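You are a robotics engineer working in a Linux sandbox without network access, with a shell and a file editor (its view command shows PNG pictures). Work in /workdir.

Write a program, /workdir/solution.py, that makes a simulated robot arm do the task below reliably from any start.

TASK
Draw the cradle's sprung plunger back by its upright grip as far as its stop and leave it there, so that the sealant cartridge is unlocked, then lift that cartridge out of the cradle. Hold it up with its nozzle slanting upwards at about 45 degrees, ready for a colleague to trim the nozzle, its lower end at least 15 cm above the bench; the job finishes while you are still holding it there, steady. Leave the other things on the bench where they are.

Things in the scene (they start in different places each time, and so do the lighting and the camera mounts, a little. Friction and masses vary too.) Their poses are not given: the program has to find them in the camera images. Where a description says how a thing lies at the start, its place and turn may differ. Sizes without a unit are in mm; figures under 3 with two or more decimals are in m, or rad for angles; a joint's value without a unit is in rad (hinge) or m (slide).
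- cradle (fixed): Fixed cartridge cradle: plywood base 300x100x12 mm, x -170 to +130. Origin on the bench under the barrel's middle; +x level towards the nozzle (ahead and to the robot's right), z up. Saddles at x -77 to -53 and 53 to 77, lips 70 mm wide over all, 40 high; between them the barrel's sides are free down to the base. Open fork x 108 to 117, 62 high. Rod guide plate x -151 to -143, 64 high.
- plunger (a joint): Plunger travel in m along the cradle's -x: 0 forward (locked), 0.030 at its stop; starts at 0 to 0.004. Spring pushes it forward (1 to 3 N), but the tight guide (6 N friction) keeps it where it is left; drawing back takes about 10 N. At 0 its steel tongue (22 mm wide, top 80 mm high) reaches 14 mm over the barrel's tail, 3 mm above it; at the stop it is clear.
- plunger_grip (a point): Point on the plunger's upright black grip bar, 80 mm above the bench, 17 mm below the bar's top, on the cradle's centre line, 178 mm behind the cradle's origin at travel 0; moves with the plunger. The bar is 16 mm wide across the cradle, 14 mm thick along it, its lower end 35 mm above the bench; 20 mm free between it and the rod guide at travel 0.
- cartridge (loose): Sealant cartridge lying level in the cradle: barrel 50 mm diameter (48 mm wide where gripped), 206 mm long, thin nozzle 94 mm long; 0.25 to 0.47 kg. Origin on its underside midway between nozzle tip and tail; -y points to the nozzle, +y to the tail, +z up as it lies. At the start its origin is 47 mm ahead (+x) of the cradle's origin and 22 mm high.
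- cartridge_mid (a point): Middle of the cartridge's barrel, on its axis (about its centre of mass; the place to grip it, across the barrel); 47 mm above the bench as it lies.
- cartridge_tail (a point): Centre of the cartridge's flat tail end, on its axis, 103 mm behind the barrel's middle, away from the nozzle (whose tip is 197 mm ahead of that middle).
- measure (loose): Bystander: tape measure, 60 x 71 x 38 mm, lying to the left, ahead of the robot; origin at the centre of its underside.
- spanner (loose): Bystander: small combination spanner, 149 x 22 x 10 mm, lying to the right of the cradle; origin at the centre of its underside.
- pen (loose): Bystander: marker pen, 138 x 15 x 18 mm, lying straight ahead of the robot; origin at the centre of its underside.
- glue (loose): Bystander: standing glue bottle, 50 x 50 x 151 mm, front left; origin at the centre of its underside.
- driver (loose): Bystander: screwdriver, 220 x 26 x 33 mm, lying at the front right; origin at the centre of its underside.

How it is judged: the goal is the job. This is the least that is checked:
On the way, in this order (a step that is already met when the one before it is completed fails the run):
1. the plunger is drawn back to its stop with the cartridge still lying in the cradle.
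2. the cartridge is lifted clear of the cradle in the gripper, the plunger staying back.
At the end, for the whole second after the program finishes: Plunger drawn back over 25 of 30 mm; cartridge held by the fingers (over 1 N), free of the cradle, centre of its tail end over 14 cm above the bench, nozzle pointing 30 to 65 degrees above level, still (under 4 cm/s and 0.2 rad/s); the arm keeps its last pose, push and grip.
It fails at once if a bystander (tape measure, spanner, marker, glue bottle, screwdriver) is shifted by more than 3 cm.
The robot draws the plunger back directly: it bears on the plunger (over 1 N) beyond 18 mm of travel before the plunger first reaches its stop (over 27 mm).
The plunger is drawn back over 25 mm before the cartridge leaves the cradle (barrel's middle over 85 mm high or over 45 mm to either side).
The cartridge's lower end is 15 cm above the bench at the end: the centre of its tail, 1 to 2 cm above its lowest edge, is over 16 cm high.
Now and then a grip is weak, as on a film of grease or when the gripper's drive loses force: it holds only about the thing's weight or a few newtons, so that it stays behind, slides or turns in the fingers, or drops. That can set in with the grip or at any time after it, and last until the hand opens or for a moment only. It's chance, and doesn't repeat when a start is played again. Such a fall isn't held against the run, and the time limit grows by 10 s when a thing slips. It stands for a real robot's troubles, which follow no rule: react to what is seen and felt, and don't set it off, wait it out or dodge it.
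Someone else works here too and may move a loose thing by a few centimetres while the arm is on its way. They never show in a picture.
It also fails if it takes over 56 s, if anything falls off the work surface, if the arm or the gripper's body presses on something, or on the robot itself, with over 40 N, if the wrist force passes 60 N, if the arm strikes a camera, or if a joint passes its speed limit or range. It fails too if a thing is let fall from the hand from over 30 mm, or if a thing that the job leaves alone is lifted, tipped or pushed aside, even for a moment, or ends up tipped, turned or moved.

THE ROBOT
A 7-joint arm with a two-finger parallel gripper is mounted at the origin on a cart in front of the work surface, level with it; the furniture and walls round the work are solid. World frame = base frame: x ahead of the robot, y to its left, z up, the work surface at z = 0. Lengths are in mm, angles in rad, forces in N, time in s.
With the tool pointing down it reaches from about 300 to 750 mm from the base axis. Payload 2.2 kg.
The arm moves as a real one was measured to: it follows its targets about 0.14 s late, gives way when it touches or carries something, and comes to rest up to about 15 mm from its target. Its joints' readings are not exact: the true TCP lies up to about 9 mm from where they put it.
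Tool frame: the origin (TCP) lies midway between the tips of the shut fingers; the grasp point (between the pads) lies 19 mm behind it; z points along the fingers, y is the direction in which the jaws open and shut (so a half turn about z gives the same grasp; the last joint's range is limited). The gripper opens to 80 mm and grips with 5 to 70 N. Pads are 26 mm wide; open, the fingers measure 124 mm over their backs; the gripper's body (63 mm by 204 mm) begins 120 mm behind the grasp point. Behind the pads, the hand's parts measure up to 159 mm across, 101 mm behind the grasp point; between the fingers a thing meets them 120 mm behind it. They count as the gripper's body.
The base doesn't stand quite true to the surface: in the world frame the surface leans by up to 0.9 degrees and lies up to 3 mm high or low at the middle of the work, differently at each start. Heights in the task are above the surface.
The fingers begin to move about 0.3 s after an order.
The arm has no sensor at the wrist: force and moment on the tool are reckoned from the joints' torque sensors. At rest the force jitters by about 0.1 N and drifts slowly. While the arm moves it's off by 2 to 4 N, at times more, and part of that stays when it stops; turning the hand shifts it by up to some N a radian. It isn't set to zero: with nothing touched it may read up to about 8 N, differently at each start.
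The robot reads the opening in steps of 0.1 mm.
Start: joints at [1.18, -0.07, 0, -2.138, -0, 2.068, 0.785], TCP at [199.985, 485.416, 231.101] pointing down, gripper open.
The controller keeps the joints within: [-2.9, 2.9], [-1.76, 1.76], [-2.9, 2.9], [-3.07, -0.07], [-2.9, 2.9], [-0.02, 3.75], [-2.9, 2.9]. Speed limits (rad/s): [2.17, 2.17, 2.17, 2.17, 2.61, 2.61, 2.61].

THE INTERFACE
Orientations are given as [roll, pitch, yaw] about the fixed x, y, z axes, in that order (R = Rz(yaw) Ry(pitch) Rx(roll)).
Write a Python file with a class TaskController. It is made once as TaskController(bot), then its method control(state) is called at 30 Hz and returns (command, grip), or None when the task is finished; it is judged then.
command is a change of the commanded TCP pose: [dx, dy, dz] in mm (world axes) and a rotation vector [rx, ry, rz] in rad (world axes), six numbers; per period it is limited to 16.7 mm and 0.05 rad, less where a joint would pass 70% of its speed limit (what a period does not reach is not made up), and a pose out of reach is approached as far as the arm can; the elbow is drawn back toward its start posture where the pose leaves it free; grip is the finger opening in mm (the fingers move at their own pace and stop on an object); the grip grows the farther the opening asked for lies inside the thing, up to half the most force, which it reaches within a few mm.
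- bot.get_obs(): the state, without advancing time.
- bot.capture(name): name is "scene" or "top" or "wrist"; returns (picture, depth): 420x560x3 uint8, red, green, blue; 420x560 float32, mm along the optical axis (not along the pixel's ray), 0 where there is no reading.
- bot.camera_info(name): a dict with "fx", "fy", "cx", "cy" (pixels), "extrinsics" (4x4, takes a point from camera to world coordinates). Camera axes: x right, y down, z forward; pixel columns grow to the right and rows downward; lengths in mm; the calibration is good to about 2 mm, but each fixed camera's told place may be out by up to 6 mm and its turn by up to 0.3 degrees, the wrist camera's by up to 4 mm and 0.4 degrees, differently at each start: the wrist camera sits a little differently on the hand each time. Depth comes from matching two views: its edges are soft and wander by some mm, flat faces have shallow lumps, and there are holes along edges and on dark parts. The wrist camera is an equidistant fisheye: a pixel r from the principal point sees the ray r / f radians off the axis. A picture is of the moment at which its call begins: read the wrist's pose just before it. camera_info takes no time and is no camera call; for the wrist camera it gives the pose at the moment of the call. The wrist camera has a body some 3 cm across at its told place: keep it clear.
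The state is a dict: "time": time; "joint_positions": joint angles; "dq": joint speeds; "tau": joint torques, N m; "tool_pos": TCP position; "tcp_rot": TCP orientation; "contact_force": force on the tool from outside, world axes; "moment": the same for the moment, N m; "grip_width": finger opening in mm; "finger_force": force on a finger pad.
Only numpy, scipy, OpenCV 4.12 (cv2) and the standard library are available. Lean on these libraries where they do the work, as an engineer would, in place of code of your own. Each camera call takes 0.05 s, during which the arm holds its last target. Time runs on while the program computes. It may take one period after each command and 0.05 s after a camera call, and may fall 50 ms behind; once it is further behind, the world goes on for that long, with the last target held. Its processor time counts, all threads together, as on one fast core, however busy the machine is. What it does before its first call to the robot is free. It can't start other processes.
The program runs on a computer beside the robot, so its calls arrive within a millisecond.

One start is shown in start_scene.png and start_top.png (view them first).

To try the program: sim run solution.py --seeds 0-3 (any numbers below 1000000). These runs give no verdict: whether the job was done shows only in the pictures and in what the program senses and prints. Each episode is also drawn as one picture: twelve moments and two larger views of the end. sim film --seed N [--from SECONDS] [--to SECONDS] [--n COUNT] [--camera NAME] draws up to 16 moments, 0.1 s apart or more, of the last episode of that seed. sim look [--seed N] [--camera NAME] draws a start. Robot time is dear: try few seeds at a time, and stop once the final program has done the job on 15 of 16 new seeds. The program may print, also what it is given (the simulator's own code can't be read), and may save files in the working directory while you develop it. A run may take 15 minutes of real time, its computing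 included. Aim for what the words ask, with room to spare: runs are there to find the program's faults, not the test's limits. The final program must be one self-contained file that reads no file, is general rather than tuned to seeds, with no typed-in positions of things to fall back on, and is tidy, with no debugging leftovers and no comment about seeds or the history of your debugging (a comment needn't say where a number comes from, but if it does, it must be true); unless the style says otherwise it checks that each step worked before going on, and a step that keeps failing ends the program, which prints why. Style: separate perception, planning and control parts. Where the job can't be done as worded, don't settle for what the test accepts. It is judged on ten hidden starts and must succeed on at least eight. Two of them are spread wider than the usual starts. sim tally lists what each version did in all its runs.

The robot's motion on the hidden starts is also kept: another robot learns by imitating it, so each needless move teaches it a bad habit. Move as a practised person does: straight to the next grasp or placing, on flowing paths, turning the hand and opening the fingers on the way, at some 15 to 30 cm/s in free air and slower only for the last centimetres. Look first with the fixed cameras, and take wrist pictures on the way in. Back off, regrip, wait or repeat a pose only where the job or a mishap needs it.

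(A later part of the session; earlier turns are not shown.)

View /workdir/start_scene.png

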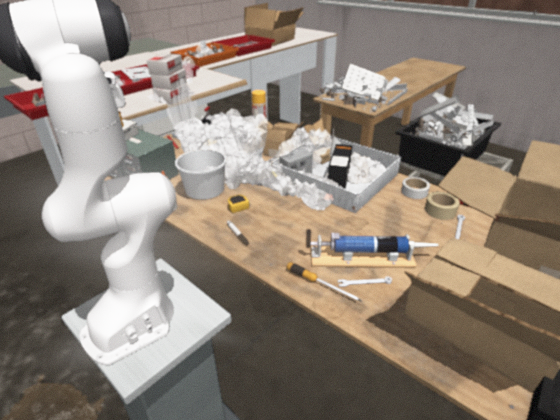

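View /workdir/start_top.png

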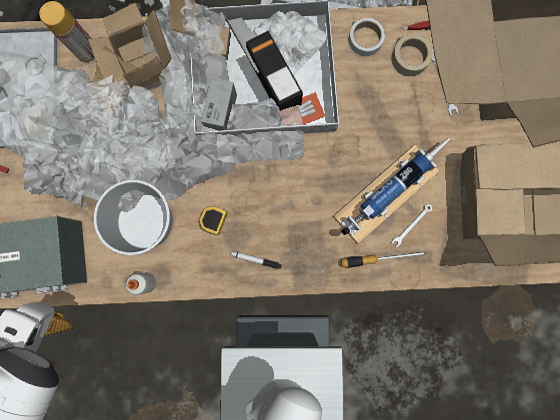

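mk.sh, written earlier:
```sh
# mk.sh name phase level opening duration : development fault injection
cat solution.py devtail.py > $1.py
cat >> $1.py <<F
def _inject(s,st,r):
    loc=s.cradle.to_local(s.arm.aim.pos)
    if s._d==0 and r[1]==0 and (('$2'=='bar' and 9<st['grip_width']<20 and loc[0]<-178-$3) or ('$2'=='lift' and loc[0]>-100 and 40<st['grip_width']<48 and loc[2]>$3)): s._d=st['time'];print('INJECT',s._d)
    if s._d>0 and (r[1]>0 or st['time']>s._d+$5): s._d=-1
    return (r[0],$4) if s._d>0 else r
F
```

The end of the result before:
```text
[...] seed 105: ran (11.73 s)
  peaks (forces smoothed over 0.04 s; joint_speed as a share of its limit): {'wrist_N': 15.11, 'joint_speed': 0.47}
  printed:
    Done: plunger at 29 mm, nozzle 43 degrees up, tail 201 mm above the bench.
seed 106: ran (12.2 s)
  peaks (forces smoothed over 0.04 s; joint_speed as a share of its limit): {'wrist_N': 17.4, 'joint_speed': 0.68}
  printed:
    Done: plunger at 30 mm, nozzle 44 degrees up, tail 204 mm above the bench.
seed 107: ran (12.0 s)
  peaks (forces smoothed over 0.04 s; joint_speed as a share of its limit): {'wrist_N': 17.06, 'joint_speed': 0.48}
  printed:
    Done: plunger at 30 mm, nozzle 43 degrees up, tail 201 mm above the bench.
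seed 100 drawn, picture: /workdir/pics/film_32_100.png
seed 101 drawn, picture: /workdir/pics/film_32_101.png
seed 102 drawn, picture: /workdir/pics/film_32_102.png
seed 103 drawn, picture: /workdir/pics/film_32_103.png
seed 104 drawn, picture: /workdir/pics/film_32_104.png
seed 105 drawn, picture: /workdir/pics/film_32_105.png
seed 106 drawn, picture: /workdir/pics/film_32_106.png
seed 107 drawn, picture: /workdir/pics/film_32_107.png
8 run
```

```bash
cd /workdir; sim tally; ls pics | tail -30; cat solution.py
```

```text
version 1, cap.py: 8 runs, on seeds 0-7; peak wrist force 0 N, highest fall 0 mm, largest shift of a thing to be left alone 0 mm
version 2, ex.py: 1 runs, on seeds 0; peak wrist force 17 N, highest fall 0 mm, largest shift of a thing to be left alone 0 mm
version 3, dev.py: 6 runs, on seeds 1-6; peak wrist force 18 N, highest fall 0 mm, largest shift of a thing to be left alone 0 mm
version 4, da.py: 3 runs, on seeds 10-12; peak wrist force 17 N, highest fall 140 mm, largest shift of a thing to be left alone 147 mm
version 5, db.py: 1 runs, on seeds 13; peak wrist force 15 N, highest fall 0 mm, largest shift of a thing to be left alone 0 mm
version 6, dc.py: 1 runs, on seeds 14; peak wrist force 15 N, highest fall 0 mm, largest shift of a thing to be left alone 0 mm
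version 7, da.py: 2 runs, on seeds 15-16; peak wrist force 17 N, highest fall 120 mm, largest shift of a thing to be left alone 0 mm
version 8, db.py: 1 runs, on seeds 17; peak wrist force 19 N, highest fall 62 mm, largest shift of a thing to be left alone 0 mm
version 9, dc.py: 1 runs, on seeds 18; peak wrist force 15 N, highest fall 4 mm, largest shift of a thing to be left alone 0 mm
version 10, solution.py as it stands: 8 runs, on seeds 100-107; peak wrist force 17 N, highest fall 0 mm, largest shift of a thing to be left alone 0 mm
a.png
b.png
film_15_1.png
film_15_2.png
film_15_3.png
film_15_4.png
film_15_5.png
film_15_6.png
film_18_10.png
film_18_11.png
film_18_12.png
film_19_13.png
film_20_14.png
film_22_15.png
film_22_16.png
film_23_17.png
film_24_18.png
film_32_100.png
film_32_101.png
film_32_102.png
film_32_103.png
film_32_104.png
film_32_105.png
film_32_106.png
film_32_107.png
film_9_0.png
"""Unlock a sealant cartridge from its cradle and hold it up with the nozzle slanting upwards.

Lengths are in mm, angles in rad, forces in N, times in s.
Parts: perception, planning, control, and the task that strings them together.
"""
from collections import deque
from dataclasses import dataclass
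from itertools import product

import cv2
import numpy as np
from numpy.linalg import norm
from scipy.interpolate import BSpline
from scipy.ndimage import gaussian_filter1d
from scipy.optimize import least_squares
from scipy.spatial import cKDTree
from scipy.spatial.transform import Rotation

cv2.setNumThreads(1)

X, Y, Z = np.eye(3)
PERIOD = 1 / 30

# Cradle, in its own frame; the plunger's parts at zero travel.
GRIP_BAR = np.array([-178.0, 0.0, 80.0])
SEAT = np.array([0.0, 0.0, 47.0])
TONGUE_X, TONGUE_TOP = -100.0, 80.0
REAR_LIP_X, LIP_TOP = -65.0, 40.0
FULL_TRAVEL = 30.0
UNLOCKED_TRAVEL = 26.0  # least camera reading that agrees with the plunger being at its stop

# Cartridge, along its axis from the barrel's middle towards the nozzle.
RADIUS, HALF_LENGTH = 24.5, 103.0
DARK_BAND = (9.0, 74.0)
NOZZLE = (120.0, 190.0)

# Gripper.
OPEN, BAR_OPENING, SHUT = 80.0, 44.0, 0.0
PAD_DEPTH, PAD_HALF_WIDTH = 19.0, 13.0
BAR_WIDTHS, BARREL_WIDTHS = (9.0, 22.0), (38.0, 54.0)
FIRM_GRIP = 15.0

# The hold: the nozzle's slant and the height of the tail's centre, with what counts as reached.
SLANT, SLANT_TOLERANCE = np.radians(45), np.radians(6)
TAIL_HEIGHT, LEAST_TAIL_HEIGHT = 200.0, 180.0

ATTEMPTS = 5


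class StepFailed(Exception):
    """A step of the job that could not be completed."""


def unit(vector):
    return vector / max(norm(vector), 1e-9)


def heading(vector):
    return np.arctan2(vector[1], vector[0])


def wrap(angle):
    return (angle + np.pi) % (2 * np.pi) - np.pi


def angle_between(a, b):
    return np.arccos(np.clip(a @ b, -1, 1))


@dataclass
class Pose:
    pos: np.ndarray
    rot: Rotation

    def to_world(self, points):
        return points @ self.rot.as_matrix().T + self.pos

    def to_local(self, points):
        return (points - self.pos) @ self.rot.as_matrix()

    def moved(self, offset):
        return Pose(self.pos + offset, self.rot)


@dataclass
class Cartridge:
    """The barrel's middle and the unit axis towards the nozzle."""
    mid: np.ndarray
    axis: np.ndarray

    @property
    def tail(self):
        return self.mid - HALF_LENGTH * self.axis

    @property
    def slant(self):
        return np.arcsin(self.axis[2])

    def seen_from(self, frame):
        return Cartridge(frame.to_local(self.mid), frame.rot.inv().apply(self.axis))

    def near(self, other, distance, degrees):
        return (norm(self.mid - other.mid) < distance
                and angle_between(self.axis, other.axis) < np.radians(degrees))


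# ---------------------------------------------------------------------------- perception

@dataclass
class View:
    """World points of one picture, which of them are blue, and the hand's pose at that moment."""
    points: np.ndarray
    blue: np.ndarray
    hand: Pose


def inside(points, low, high):
    return points[np.all((points > low) & (points < high), axis=1)]


def thin_out(points, count):
    return points[::max(1, len(points) // count)]


def axial_radial(points, origin, axis):
    """Distances of points along a line and away from it."""
    offsets = points - origin
    along = offsets @ axis
    return along, np.sqrt(np.maximum(np.einsum("ij,ij->i", offsets, offsets) - along ** 2, 0))


class Cameras:
    STRIDE = {"top": 1, "scene": 1, "wrist": 2}
    BLUE_HSV = (101, 85, 35), (119, 255, 255)

    def __init__(self, bot):
        self.bot = bot
        self.rays = {}
        self.mount_error = np.zeros(3)

    def _rays(self, name, info, shape):
        """Each pixel's ray, scaled to unit depth."""
        if name not in self.rays:
            stride = self.STRIDE[name]
            rows, cols = np.mgrid[:shape[0]:stride, :shape[1]:stride].reshape(2, -1)
            xy = np.column_stack([(cols - info["cx"]) / info["fx"], (rows - info["cy"]) / info["fy"]])
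            if name == "wrist":
                off_axis = np.maximum(norm(xy, axis=1, keepdims=True), 1e-9)
                xy *= np.tan(off_axis) / off_axis
            self.rays[name] = np.column_stack([xy, np.ones(len(xy))])
        return self.rays[name]

    def look(self, name="wrist"):
        state = self.bot.get_obs()
        hand = Pose(state["tool_pos"], Rotation.from_euler("xyz", state["tcp_rot"]))
        info = self.bot.camera_info(name)
        picture, depth = self.bot.capture(name)
        rays = self._rays(name, info, depth.shape)
        stride = self.STRIDE[name]
        picture = np.ascontiguousarray(picture[::stride, ::stride])
        depth = depth[::stride, ::stride].ravel()
        camera = np.asarray(info["extrinsics"])
        points = (rays * depth[:, None]) @ camera[:3, :3].T + camera[:3, 3]
        if name == "wrist":
            points -= hand.rot.apply(self.mount_error)
        blue = cv2.inRange(cv2.cvtColor(picture, cv2.COLOR_RGB2HSV), *self.BLUE_HSV) > 0
        blue &= picture[..., 2].astype(int) - picture[..., 0] > 22
        keep = ((depth > 0) & (points[:, 2] > -30) & (points[:, 0] > 150)
                & (np.hypot(points[:, 0], points[:, 1]) < 1000))
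        return View(points[keep], blue.ravel()[keep], hand)

    def calibrate_wrist(self):
        """Measure the wrist camera's sideways mounting error on the open fingers."""
        view = self.look()
        local = view.hand.to_local(view.points)
        left = inside(local, (-30, 25, -85), (30, 85, -35))
        right = inside(local, (-30, -85, -85), (30, -25, -35))
        if min(len(left), len(right)) > 100:
            front = np.percentile(np.r_[left[:, 0], right[:, 0]], 92)
            centre = (np.percentile(left[:, 1], 15) + np.percentile(right[:, 1], 85)) / 2
            self.mount_error = np.clip([front - PAD_HALF_WIDTH, centre, 0], -5, 5)


def fit_barrel_axis(points, origin, axis):
    """Refine a line so that the points lie on a cylinder of the barrel's radius about it."""
    across = np.linalg.svd(axis[None])[2][1:]
    points = thin_out(points, 400)

    def line(p):
        return origin + p[:2] @ across, unit(axis + p[2:] @ across / 100)

    fit = least_squares(lambda p: axial_radial(points, *line(p))[1] - RADIUS, np.zeros(4),
                        loss="cauchy", f_scale=1.5, ftol=1e-3, max_nfev=15)
    return line(fit.x)


def read_label(view, origin, axis):
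    """Place the cartridge along a known axis by its blue ends, dark band and nozzle."""
    along, radial = axial_radial(view.points, origin, axis)
    on_barrel = np.abs(radial - RADIUS) < 4

    def profile(chosen):
        counts = np.histogram(along[chosen], bins=701, range=(-350.5, 350.5))[0]
        return gaussian_filter1d(counts.astype(float), 1.5)

    blue, other = profile(on_barrel & view.blue), profile(on_barrel & ~view.blue)
    total = blue + other + 0.1 * blue.max() + 1e-9
    slim = np.minimum(profile(radial < 11), 1)
    x = np.arange(-200, 201)
    band = (x > DARK_BAND[0]) & (x < DARK_BAND[1])
    painted = (np.abs(x - 1) <= HALF_LENGTH + 1) & ~band
    evidence = [(blue / total, 2.0 * painted - 1), (other / total, 1.0 * band - painted),
                (slim, 0.3 * ((x > NOZZLE[0]) & (x < NOZZLE[1])))]
    scores = np.array([sum(np.correlate(seen, model[::sign], "same") for seen, model in evidence)
                       for sign in (1, -1)])
    if scores.max() < 105:
        return None
    reverse, place = np.unravel_index(scores.argmax(), scores.shape)
    return Cartridge(origin + (place - 350) * axis, -axis if reverse else axis)


def find_cartridge(view):
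    """The cartridge wherever it lies or is held, or None if too little of it shows."""
    blue = thin_out(view.points[view.blue], 1500)
    if len(blue) < 100:
        return None
    chosen = blue[norm(blue - np.median(blue, axis=0), axis=1) < 2 * HALF_LENGTH]
    for reach in (50, 30, 30):
        if len(chosen) < 80:
            return None
        origin = chosen.mean(axis=0)
        axis = np.linalg.svd(chosen - origin, full_matrices=False)[2][0]
        chosen = chosen[axial_radial(chosen, origin, axis)[1] < reach]
    if len(chosen) < 80:
        return None
    return read_label(view, *fit_barrel_axis(chosen, origin - 0.7 * RADIUS * Z, axis))


def grip_depth(held):
    """How far behind the fingertips the axis of a cartridge, given in the hand's frame, passes."""
    nearest = held.mid - (held.mid @ held.axis) * held.axis
    return -nearest[2]


def has_slipped(before, after):
    """Whether a cartridge has slid or turned between the pads, from two poses in the hand's frame."""
    return norm((after.mid - before.mid)[[0, 2]]) > 8 or abs(after.axis[2] - before.axis[2]) > 0.12


def obstacles_around(cartridge, view):
    """Points on things near the barrel, without the robot's own open fingers and stray readings."""
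    points = view.points[norm(view.points - cartridge.mid, axis=1) < 160]
    x, y, z = view.hand.to_local(points).T
    fingers = (np.abs(x) < 35) & (z < 20) & (np.abs(y) < 75 - 0.22 * z)
    points = points[~fingers & (axial_radial(points, cartridge.mid, cartridge.axis)[1] > RADIUS + 6)]
    return points[cKDTree(points).query(points, k=6)[0][:, -1] < 6]


def cradle_under(cartridge):
    """The cradle's frame, given the cartridge that lies in it."""
    return Pose(cartridge.mid - SEAT, Rotation.from_euler("z", heading(cartridge.axis)))


def measure_plunger(view, cradle):
    """The cradle's refined frame and the plunger's travel, from the tongue and the rear saddle.

    Returns None if either does not show where it should.
    """
    local = inside(cradle.to_local(view.points[~view.blue]), (-160, -60, 15), (-25, 60, 100))
    middle = inside(local, (-160, -28, 55), (-70, 28, 100))
    if len(middle) < 100:
        return None
    tongue = middle[np.abs(middle[:, 2] - np.percentile(middle[:, 2], 96)) < 3]
    low, high = np.percentile(tongue, [4, 96], axis=0)
    size, centre = high - low, (high + low) / 2
    if not (12 < size[0] < 30 and 12 < size[1] < 28):
        return None
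    error = np.array([0, centre[1], np.median(tongue[:, 2]) - TONGUE_TOP])
    local = local - error
    local[:, 1] = np.abs(local[:, 1])
    lips = inside(local, (-100, 29, LIP_TOP - 3), (-30, 38, LIP_TOP + 4))
    if len(lips) < 12:
        return None
    error[0] = np.percentile(lips[:, 0], [15, 85]).mean() - REAR_LIP_X
    travel = TONGUE_X - (centre[0] - error[0])
    if not -4 < travel < FULL_TRAVEL + 5:
        return None
    return Pose(cradle.to_world(error), cradle.rot), np.clip(travel, 0, FULL_TRAVEL)


# ------------------------------------------------------------------------------ planning

def plan_path(start, via, goal, speed=280.0, braking=450.0, turn=(0.0, 1.0), turn_rate=0.75):
    """One pose per period along a spline that rounds off the via points.

    The hand turns between the shares of the way given by `turn`.
    """
    acceleration, samples = 900.0, 200
    corners = np.array([start.pos, *via, goal.pos])
    degree = min(2, len(corners) - 1)
    knots = np.r_[[0] * degree, np.linspace(0, 1, len(corners) - degree + 1), [1] * degree]
    curve = BSpline(knots, corners, degree)(np.linspace(0, 1, 2000))
    arc = np.r_[0, np.cumsum(norm(np.diff(curve, axis=0), axis=1) + 1e-6)]
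    share = np.linspace(0, 1, samples)
    step = arc[-1] / (samples - 1)

    def position(shares):
        return np.column_stack([np.interp(shares * arc[-1], arc, c) for c in curve.T])

    def turned(shares):
        u = np.clip((shares - turn[0]) / (turn[1] - turn[0]), 0, 1)
        return u * u * (3 - 2 * u)

    rotation = (goal.rot * start.rot.inv()).as_rotvec()
    curvature = norm(np.gradient(np.gradient(position(share), step, axis=0), step, axis=0), axis=1)
    turn_per_mm = np.gradient(turned(share), step) * norm(rotation)
    limit = np.minimum(speed, np.minimum(np.sqrt(acceleration / (curvature + 1e-9)),
                                         turn_rate / (turn_per_mm + 1e-9)))
    limit[[0, -1]] = 0
    ahead = (share[None] - share[:, None]) * arc[-1]
    pace = np.sqrt((limit ** 2 + 2 * np.maximum(braking * ahead, -acceleration * ahead)).min(axis=1))
    times = np.r_[0, np.cumsum(2 * step / (pace[1:] + pace[:-1]))]
    ticks = np.linspace(0, times[-1], int(times[-1] / PERIOD) + 2)[1:]
    shares = np.interp(ticks, times, share)
    rotations = Rotation.from_rotvec(turned(shares)[:, None] * rotation) * start.rot
    return [Pose(pos, rotations[i]) for i, pos in enumerate(position(shares))]


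def split_path(path, remaining):
    """Cut a path where it first comes within `remaining` of its end."""
    cut = next(i for i, pose in enumerate(path) if norm(pose.pos - path[-1].pos) <= remaining)
    return path[:cut], path[cut:]


def correct_path(path, end):
    """Ease a path over to a slightly different end position within its first two thirds."""
    u = np.minimum(np.linspace(0, 1.5, len(path) + 1)[1:], 1)
    return [pose.moved(w * (end - path[-1].pos)) for pose, w in zip(path, u * u * (3 - 2 * u))]


def hand_along(axis, roll=0.0):
    """Orientation with the tool's x along the axis and the fingers down, rolled about that axis."""
    down = unit(axis * axis[2] - Z)
    upright = Rotation.from_matrix(np.column_stack([axis, np.cross(down, axis), down]))
< truncated lines 381-464 >
...xis))[0].as_rotvec()
    rot = Rotation.from_rotvec(unit(tilt) * min(norm(tilt), 0.45)) * grasp.rot
    pos = resting.mid - 4 * resting.axis - rot.apply(held.mid)
    return Pose(np.r_[pos[:2], max(pos[2], grasp.pos[2])], rot)


# ------------------------------------------------------------------------------- control

class Arm:
    """Turns poses into commands. Its motions are generators that yield one command per period."""
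    LAG_TICKS = 6
    TRIM_GAIN, TRIM_LIMIT = 1.6, 20.0

    def __init__(self, state):
        self.state = state
        self.history = deque([state], maxlen=5)
        self.opening = OPEN
        self.sent = self.pose
        self.rebase()

    def update(self, state):
        self.state = state
        self.history.append(state)

    @property
    def pose(self):
        return Pose(np.array(self.state["tool_pos"]), Rotation.from_euler("xyz", self.state["tcp_rot"]))

    @property
    def speed(self):
        first, last = self.history[0], self.history[-1]
        return norm(last["tool_pos"] - first["tool_pos"]) / max(last["time"] - first["time"], PERIOD)

    @property
    def force(self):
        return np.mean([state["contact_force"] for state in self.history], axis=0)

    @property
    def width(self):
        return self.state["grip_width"]

    def holds(self, widths):
        return widths[0] < self.width < widths[1]

    def grip_is_firm(self):
        return max(state["finger_force"] for state in self.history) > FIRM_GRIP

    def fingers_stopped(self):
        return self.width < 3 or (self.history[-3]["finger_force"] > 1
                                  and abs(self.history[-3]["grip_width"] - self.width) < 0.5)

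    def command(self, aim, servo=False):
        """The command towards a pose; with `servo`, the arm's standing error is trimmed away."""
        if servo:
            error = self.aims[0] - self.state["tool_pos"]
            motion = aim.pos - self.aims[0]
            if norm(motion) > 2:
                error -= (error @ unit(motion)) * unit(motion)
            self.trim = np.clip(self.trim + self.TRIM_GAIN * PERIOD * np.clip(error, -8, 8),
                                -self.TRIM_LIMIT, self.TRIM_LIMIT)
        self.aim = aim
        self.aims.append(aim.pos)
        previous, self.sent = self.sent, aim.moved(self.trim)
        return np.r_[self.sent.pos - previous.pos, (self.sent.rot * previous.rot.inv()).as_rotvec()], self.opening

    def rebase(self):
        """Drop the trim; if the resting arm shows that commands were cut short, go on from its pose."""
        sent, pose = self.sent, self.pose
        self.aim = self.sent = Pose(pose.pos if norm(sent.pos - pose.pos) > 25 else sent.pos,
                                    pose.rot if (sent.rot * pose.rot.inv()).magnitude() > 0.07 else sent.rot)
        self.trim = np.zeros(3)
        self.aims = deque([self.aim.pos], maxlen=self.LAG_TICKS)

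    def follow(self, path, servo=False, abort=None):
        """Run along a path; returns False if `abort` cut it short."""
        for pose in path:
            if abort and abort():
                return False
            yield self.command(pose, servo)
        return True

    def wait(self, timeout, until=None, servo=False):
        """Stay put; returns whether the condition came true in time."""
        return not (yield from self.follow([self.aim] * round(timeout / PERIOD), servo, until))

    def close_at_end(self, path, tolerance):
        """Finish an approach and grip, ordering the fingers early to cover their delay."""
        goal = path[-1]

        def lined_up():
            miss = goal.to_local(self.state["tool_pos"])
            return norm(miss[:2]) < tolerance and abs(miss[2]) < 14

        for pose in path:
            if lined_up():
                self.opening = SHUT
            yield self.command(pose, servo=True)
        if self.opening != SHUT:
            yield from self.wait(1.0, lined_up, servo=True)
        self.opening = SHUT
        yield from self.wait(0.6, lambda: self.state["finger_force"] > 0.5, servo=True)
        yield from self.wait(1.5, self.fingers_stopped)

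    def release(self, opening, enough):
        self.opening = opening
        yield from self.wait(1.5, lambda: self.width > enough)

    def pull(self, direction, distance):
        """Pull the gripped bar about `distance`; returns whether it stalled against its stop."""
        start, force_before = self.pose.pos, self.force
        while self.holds(BAR_WIDTHS):
            drawn = (self.pose.pos - start) @ direction
            stretch = (self.aim.pos - self.pose.pos) @ direction
            load = (force_before - self.force) @ direction
            if drawn > distance - 5 and self.speed < 5 and load > 15:
                return True
            if load > 28 or stretch > 70 or drawn > distance + 20:
                break
            speed = 80 if drawn < distance / 3 else 45
            yield self.command(self.aim.moved(speed * PERIOD * direction))
        return False

    def ease_off(self, direction, opening):
        """Take the strain off the arm during the fingers' delay, so that it doesn't jump as they open.

        A little pull is left on, so that the hand cannot push the plunger forward again.
        """
        slack = max((self.aim.pos - self.pose.pos) @ direction - 4, 0)
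        path = [self.aim.moved(-share * slack * direction) for share in np.linspace(0, 1, 9)[1:]]
        yield from self.follow(path[:3])
        self.opening = opening
        yield from self.follow(path[3:])


# ---------------------------------------------------------------------------------- task

class TaskController:
    def __init__(self, bot):
        self.cameras = Cameras(bot)
        self.arm = Arm(bot.get_obs())
        self.cradle = None
        self.travel = 0.0
        self.script = self.job()

    def control(self, state):
        self.arm.update(state)
        try:
            return next(self.script, None)
        except StepFailed as reason:
            print(f"Giving up: {reason}")
            return None

    def job(self):
        cartridge, view = self.search("top", "scene", "top")
        if not cartridge:
            raise StepFailed("the fixed cameras do not show the cartridge")
        self.cradle = cradle_under(cartridge)
        self.cameras.calibrate_wrist()
        yield from self.draw_plunger()
        cartridge = seated_cartridge(self.cradle)
        for _ in range(ATTEMPTS):
            gripped = yield from self.grip_cartridge(cartridge, view)
            if gripped:
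                grasp = self.arm.pose
                if (yield from self.lift(gripped, grasp)) and (yield from self.hold_steady()):
                    return
                yield from self.set_down(gripped, grasp)
            cartridge, view = yield from self.find_again()
            if self.see_plunger(view) and self.travel < UNLOCKED_TRAVEL:
                yield from self.draw_plunger()
        raise StepFailed(f"the cartridge was not held securely in {ATTEMPTS} attempts")

    @property
    def bench(self):
        return self.cradle.pos[2]

    def search(self, *cameras):
        """The cartridge, or None, and the view of the first camera that shows it."""
        for name in cameras:
            view = self.cameras.look(name)
            cartridge = find_cartridge(view)
            if cartridge:
                break
        return cartridge, view

    def see_plunger(self, view):
        """Update the cradle's frame and the plunger's travel; returns whether the view showed them."""
        found = measure_plunger(view, self.cradle)
        if found:
            self.cradle, self.travel = found
        return bool(found)

    def cartridge_lost(self):
        return not self.arm.holds(BARREL_WIDTHS)

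    def grip_failing(self):
        return self.cartridge_lost() or not self.arm.grip_is_firm()

    def draw_plunger(self):
        arm, back = self.arm, self.cradle.rot.apply(-X)
        for _ in range(ATTEMPTS):
            stalled = (yield from self.grip_bar()) and (yield from arm.pull(back, FULL_TRAVEL - self.travel))
            yield from arm.ease_off(back, OPEN if stalled else BAR_OPENING)
            if not self.see_plunger(self.cameras.look()) and stalled:
                self.travel = FULL_TRAVEL
            if stalled and self.travel > UNLOCKED_TRAVEL:
                yield from arm.release(OPEN, enough=17)
                return
            print(f"The pull did not end at the plunger's stop (travel {self.travel:.0f} mm).")
            yield from arm.release(BAR_OPENING, enough=30)
        raise StepFailed(f"the plunger did not reach its stop in {ATTEMPTS} attempts")

    def grip_bar(self):
        arm = self.arm
        grasp = bar_grasp(self.cradle, self.travel)
        if straddles(arm.pose, grasp):
            path = plan_path(arm.aim, [], grasp)
        else:
            far, near = split_path(approach_path(arm.aim, grasp, height=160), 95)
            yield from arm.follow(far[:len(far) // 2])
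            arm.opening = BAR_OPENING
            yield from arm.follow(far[len(far) // 2:])
            if not any(self.see_plunger(self.cameras.look()) for _ in range(2 * ATTEMPTS)):
                raise StepFailed("the wrist camera does not show the plunger where it should be")
            path = correct_path(near, bar_grasp(self.cradle, self.travel).pos)
        yield from arm.close_at_end(path, tolerance=4)
        return arm.holds(BAR_WIDTHS)

    def grip_cartridge(self, cartridge, view):
        """Grip the barrel, checking its place on the way in; returns it as gripped, or None."""
        arm = self.arm
        if cartridge.near(seated_cartridge(self.cradle), 15, 3):
            grasp = barrel_grasp(cartridge)
        else:
            grasp = clear_barrel_grasp(cartridge, obstacles_around(cartridge, view))
        if straddles(arm.pose, grasp):
            path = plan_path(arm.aim, [], grasp, braking=350)
        else:
            far, near = split_path(approach_path(arm.aim, grasp, height=105), 70)
            yield from arm.follow(far)
            seen = self.search("wrist", "wrist")[0]
            if not (seen and seen.near(cartridge, 15, 6)):
                print("The cartridge is no longer where it was.")
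                return None
            path = correct_path(near, grasp.pos + seen.mid - cartridge.mid)
            cartridge = seen
        yield from arm.close_at_end(path, tolerance=5)
        yield from arm.wait(0.3, arm.grip_is_firm)
        if self.grip_failing():
            print("The fingers have no firm grip on the barrel.")
            return None
        return cartridge

    def lift(self, resting, grasp):
        """Carry the cartridge up to the hold; returns False as soon as it is seen or felt to slip."""
        arm = self.arm
        path = lift_path(arm.aim, hold_pose(grasp, resting, self.bench), resting.axis)
        lifted = sum(pose.pos[2] < arm.aim.pos[2] + 100 for pose in path)
        if (yield from arm.follow(path[:lifted], abort=self.grip_failing)):
            cartridge, view = self.search("wrist", "wrist")
            if cartridge and not has_slipped(resting.seen_from(grasp), cartridge.seen_from(view.hand)):
                if (yield from arm.follow(path[lifted:], abort=self.grip_failing)):
                    return True
        print("The cartridge slipped during the lift.")
        return False

    def hold_steady(self):
        """Check the hold and correct it if need be; returns False if the cartridge is not secure."""
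        arm = self.arm
        for _ in range(ATTEMPTS):
            arriving, first_view = self.search("wrist", "wrist")
            yield from arm.wait(0.25, self.grip_failing)
            yield from arm.wait(1.0, lambda: self.grip_failing() or arm.speed < 8)
            cartridge, view = self.search("wrist", "wrist")
            if self.grip_failing() or not (arriving and cartridge):
                break
            held = cartridge.seen_from(view.hand)
            if not held.near(arriving.seen_from(first_view.hand), 2.5, 1.0) or grip_depth(held) < 8:
                break
            height = cartridge.tail[2] - self.bench
            if abs(cartridge.slant - SLANT) < SLANT_TOLERANCE and height > LEAST_TAIL_HEIGHT:
                print(f"Done: plunger at {self.travel:.0f} mm, nozzle {np.degrees(cartridge.slant):.0f} "
                      f"degrees up, tail {height:.0f} mm above the bench.")
                return True
            arm.rebase()
            goal = hold_pose(view.hand, cartridge, self.bench).moved(arm.aim.pos - view.hand.pos)
            yield from arm.follow(plan_path(arm.aim, [], goal), abort=self.grip_failing)
        print("The cartridge does not stay put in the fingers.")
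        return False

    def set_down(self, resting, grasp):
        """Lay a slipping cartridge back where it was taken from, for as long as it is still in the hand."""
        arm = self.arm
        high = arm.pose.pos[2] > grasp.pos[2] + 80
        for clearance in (60, -5) if high else (-5,):
            if self.cartridge_lost():
                return
            cartridge, view = self.search("wrist", "scene")
            goal = placing_pose(view.hand, cartridge, resting, grasp) if cartridge else grasp
            force_before = arm.force
            path = plan_path(arm.aim, [goal.pos + (clearance + 40) * Z], goal.moved(clearance * Z), braking=300)
            yield from arm.follow(path, servo=True,
                                  abort=lambda: self.cartridge_lost() or norm(arm.force - force_before) > 18)
        yield from arm.wait(0.5, lambda: arm.speed < 10)

    def find_again(self):
        """Open the hand and find the cartridge at rest, as seen by the wrist camera from above."""
        arm = self.arm
        yield from arm.release(OPEN, enough=70)
        arm.rebase()
        before = None
        for _ in range(4 * ATTEMPTS):
            cartridge, view = self.search("wrist")
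            if cartridge and norm((cartridge.mid - arm.pose.pos)[:2]) < 70 and arm.pose.pos[2] < self.bench + 200:
                if before and cartridge.near(before, 2.5, 1.5):
                    if abs(cartridge.slant) > np.radians(50):
                        raise StepFailed("the cartridge stands too steeply to be gripped from above")
                    return cartridge, view
                before = cartridge
            else:
                guess = cartridge or self.search("top", "scene")[0] or seated_cartridge(self.cradle)
                if not 300 < norm(guess.mid[:2]) < 790:
                    raise StepFailed("the cartridge has rolled out of reach")
                rot = barrel_grasp(Cartridge(guess.mid, unit(guess.axis * [1, 1, 0]))).rot
                yield from arm.follow(viewing_path(arm.aim, guess.mid, self.bench, rot))
            yield from arm.wait(0.15)
        raise StepFailed("the cartridge was not found at rest after it slipped")
```

```bash
cd /workdir; sim run solution.py --seeds 108-115; sim tally | tail -1
python3 - <<'E'
import cv2,glob,numpy as np
T=[cv2.resize(cv2.imread(sorted(glob.glob(f'pics/film_*_{s}.png'))[-1])[675:,600:],(450,338),interpolation=cv2.INTER_AREA) for s in range(100,116)]
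cv2.imwrite('pics/a.png',np.vstack([np.hstack(T[i:i+4]) for i in range(0,16,4)]))
E
```

View /workdir/pics/a.png

```text
seed 108: ran (12.23 s)
  peaks (forces smoothed over 0.04 s; joint_speed as a share of its limit): {'wrist_N': 16.79, 'joint_speed': 0.49}
  printed:
    Done: plunger at 30 mm, nozzle 43 degrees up, tail 203 mm above the bench.
seed 109: ran (12.13 s)
  peaks (forces smoothed over 0.04 s; joint_speed as a share of its limit): {'wrist_N': 17.24, 'joint_speed': 0.52}
  printed:
    Done: plunger at 30 mm, nozzle 43 degrees up, tail 200 mm above the bench.
seed 110: ran (12.0 s)
  peaks (forces smoothed over 0.04 s; joint_speed as a share of its limit): {'wrist_N': 16.56, 'joint_speed': 0.63}
  printed:
    Done: plunger at 30 mm, nozzle 44 degrees up, tail 200 mm above the bench.
seed 111: ran (11.83 s)
  peaks (forces smoothed over 0.04 s; joint_speed as a share of its limit): {'wrist_N': 16.22, 'joint_speed': 0.5}
  printed:
    Done: plunger at 30 mm, nozzle 43 degrees up, tail 203 mm above the bench.
seed 112: ran (11.87 s)
  peaks (forces smoothed over 0.04 s; joint_speed as a share of its limit): {'wrist_N': 17.96, 'joint_speed': 0.38}
  printed:
    Done: plunger at 30 mm, nozzle 43 degrees up, tail 198 mm above the bench.
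seed 113: ran (16.47 s)
  peaks (forces smoothed over 0.04 s; joint_speed as a share of its limit): {'wrist_N': 16.35, 'joint_speed': 0.67}
  printed:
    The cartridge slipped during the lift.
    Done: plunger at 30 mm, nozzle 43 degrees up, tail 199 mm above the bench.
seed 114: ran (11.93 s)
  peaks (forces smoothed over 0.04 s; joint_speed as a share of its limit): {'wrist_N': 16.57, 'joint_speed': 0.63}
  printed:
    Done: plunger at 30 mm, nozzle 43 degrees up, tail 201 mm above the bench.
seed 115: ran (12.13 s)
  peaks (forces smoothed over 0.04 s; joint_speed as a share of its limit): {'wrist_N': 17.19, 'joint_speed': 0.63}
  printed:
    Done: plunger at 30 mm, nozzle 43 degrees up, tail 200 mm above the bench.
seed 108 drawn, picture: /workdir/pics/film_40_108.png
seed 109 drawn, picture: /workdir/pics/film_40_109.png
seed 110 drawn, picture: /workdir/pics/film_40_110.png
seed 111 drawn, picture: /workdir/pics/film_40_111.png
seed 112 drawn, picture: /workdir/pics/film_40_112.png
seed 113 drawn, picture: /workdir/pics/film_40_113.png
seed 114 drawn, picture: /workdir/pics/film_40_114.png
seed 115 drawn, picture: /workdir/pics/film_40_115.png
8 run
version 10, solution.py as it stands: 16 runs, on seeds 100-115; peak wrist force 18 N, highest fall 0 mm, largest shift of a thing to be left alone 0 mm
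```

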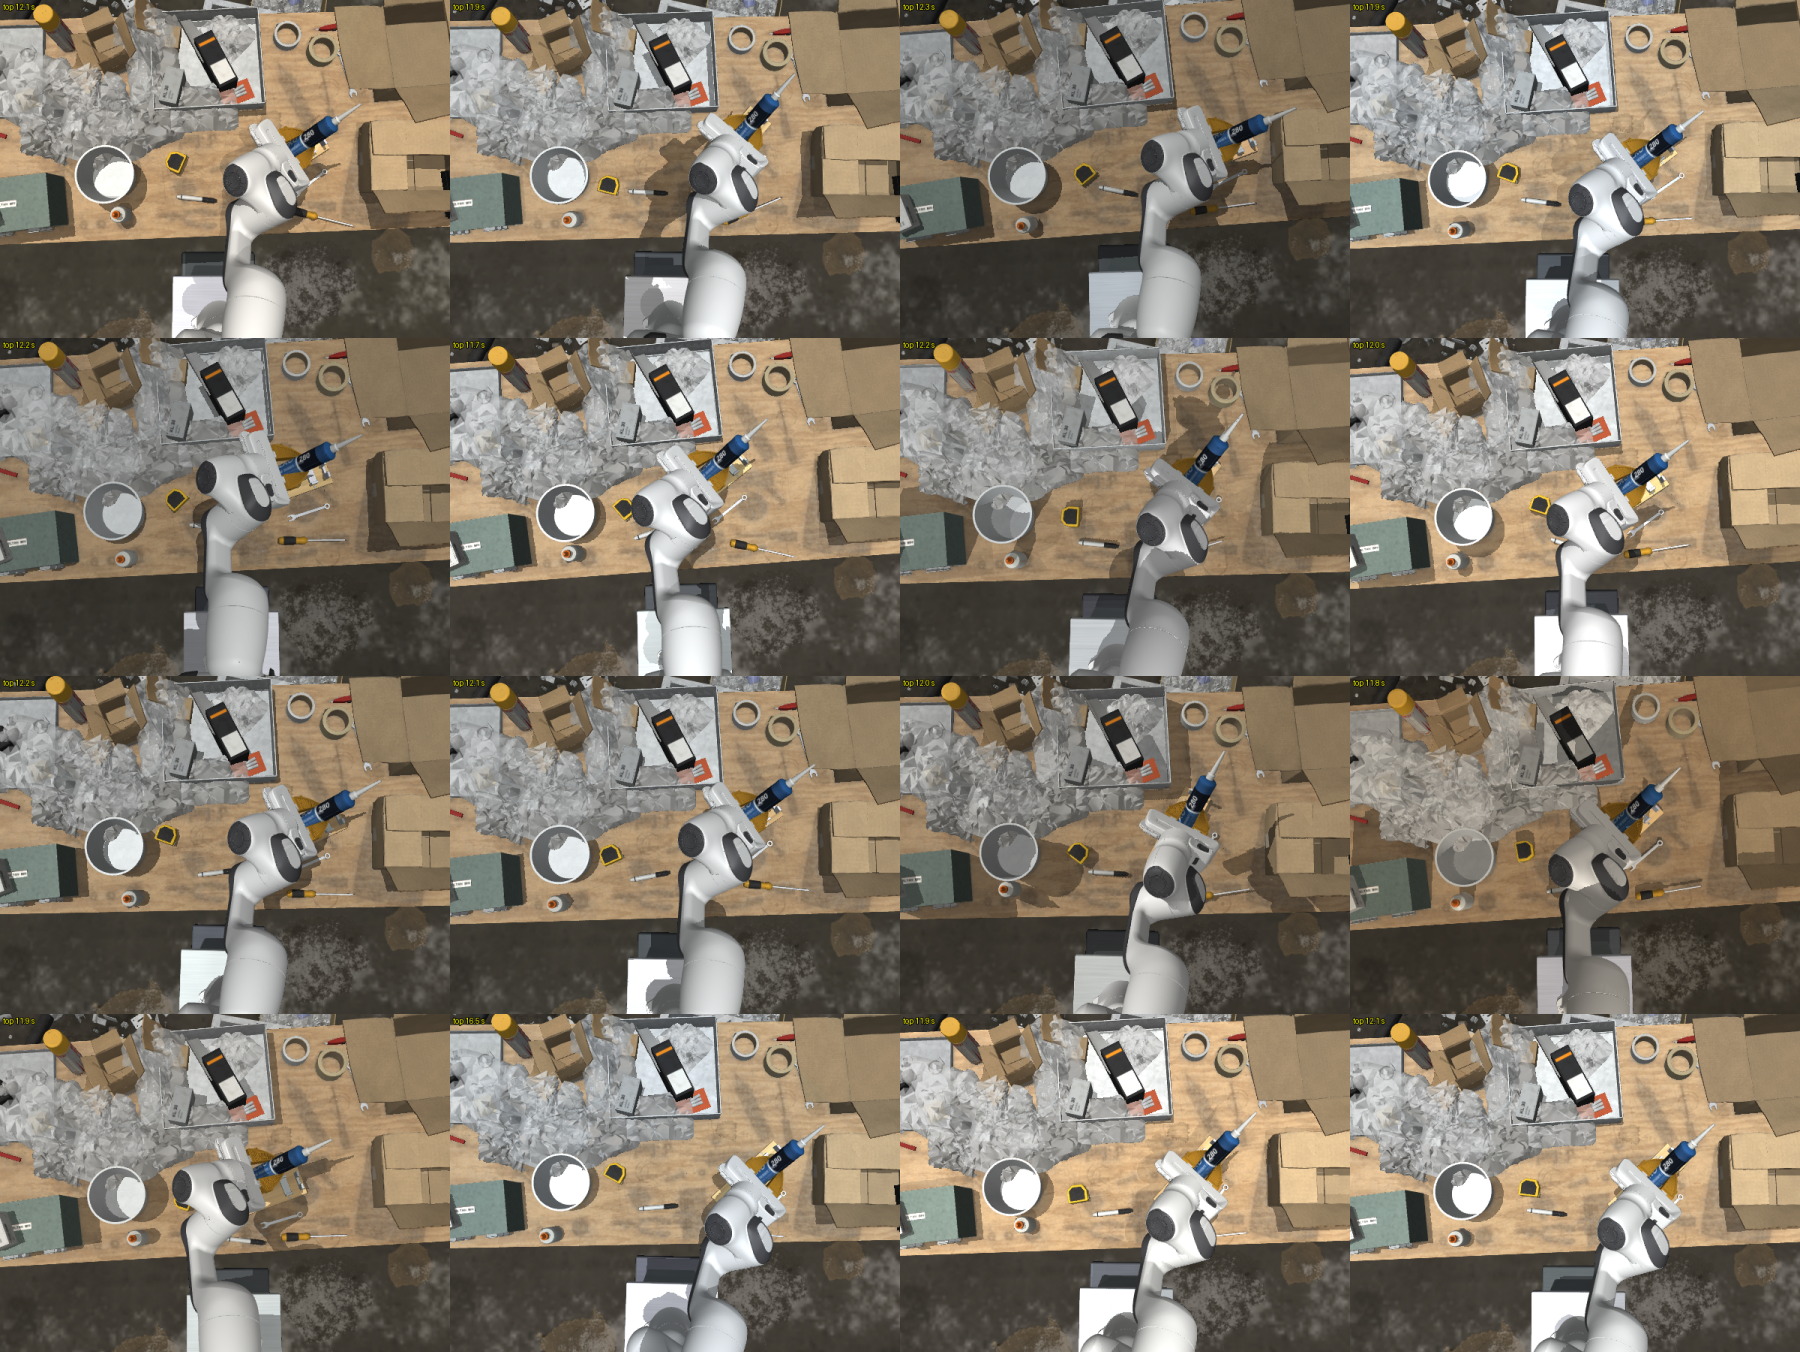

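```bash
cd /workdir; sim film --seed 113 --from 8 --to 13.2 --n 16 --camera wrist; cp "$(ls -t pics/*.png | head -1)" pics/slip113.png; mkdir -p dev && mv cap.py ex.py v.py v2.py v3.py v4.py kin.py t1.py t1d.py t2.py t3.py sdbg.py lg.py dev.py devtail.py da.py db.py dc.py mk.sh data dev/; ls
```

View /workdir/pics/slip113.png

```text
picture: /workdir/pics/part_0_113.png
dev
pics
solution.py
start_scene.png
start_top.png
```

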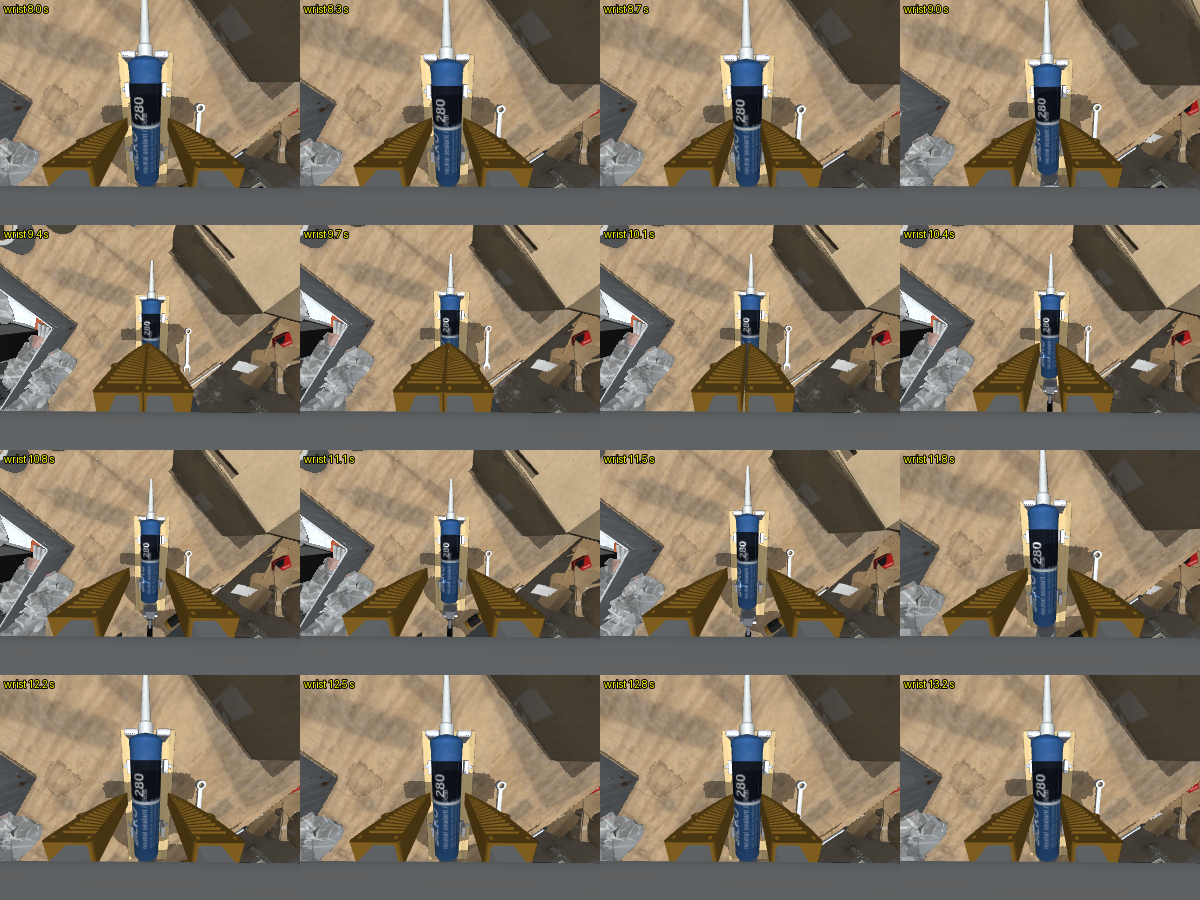

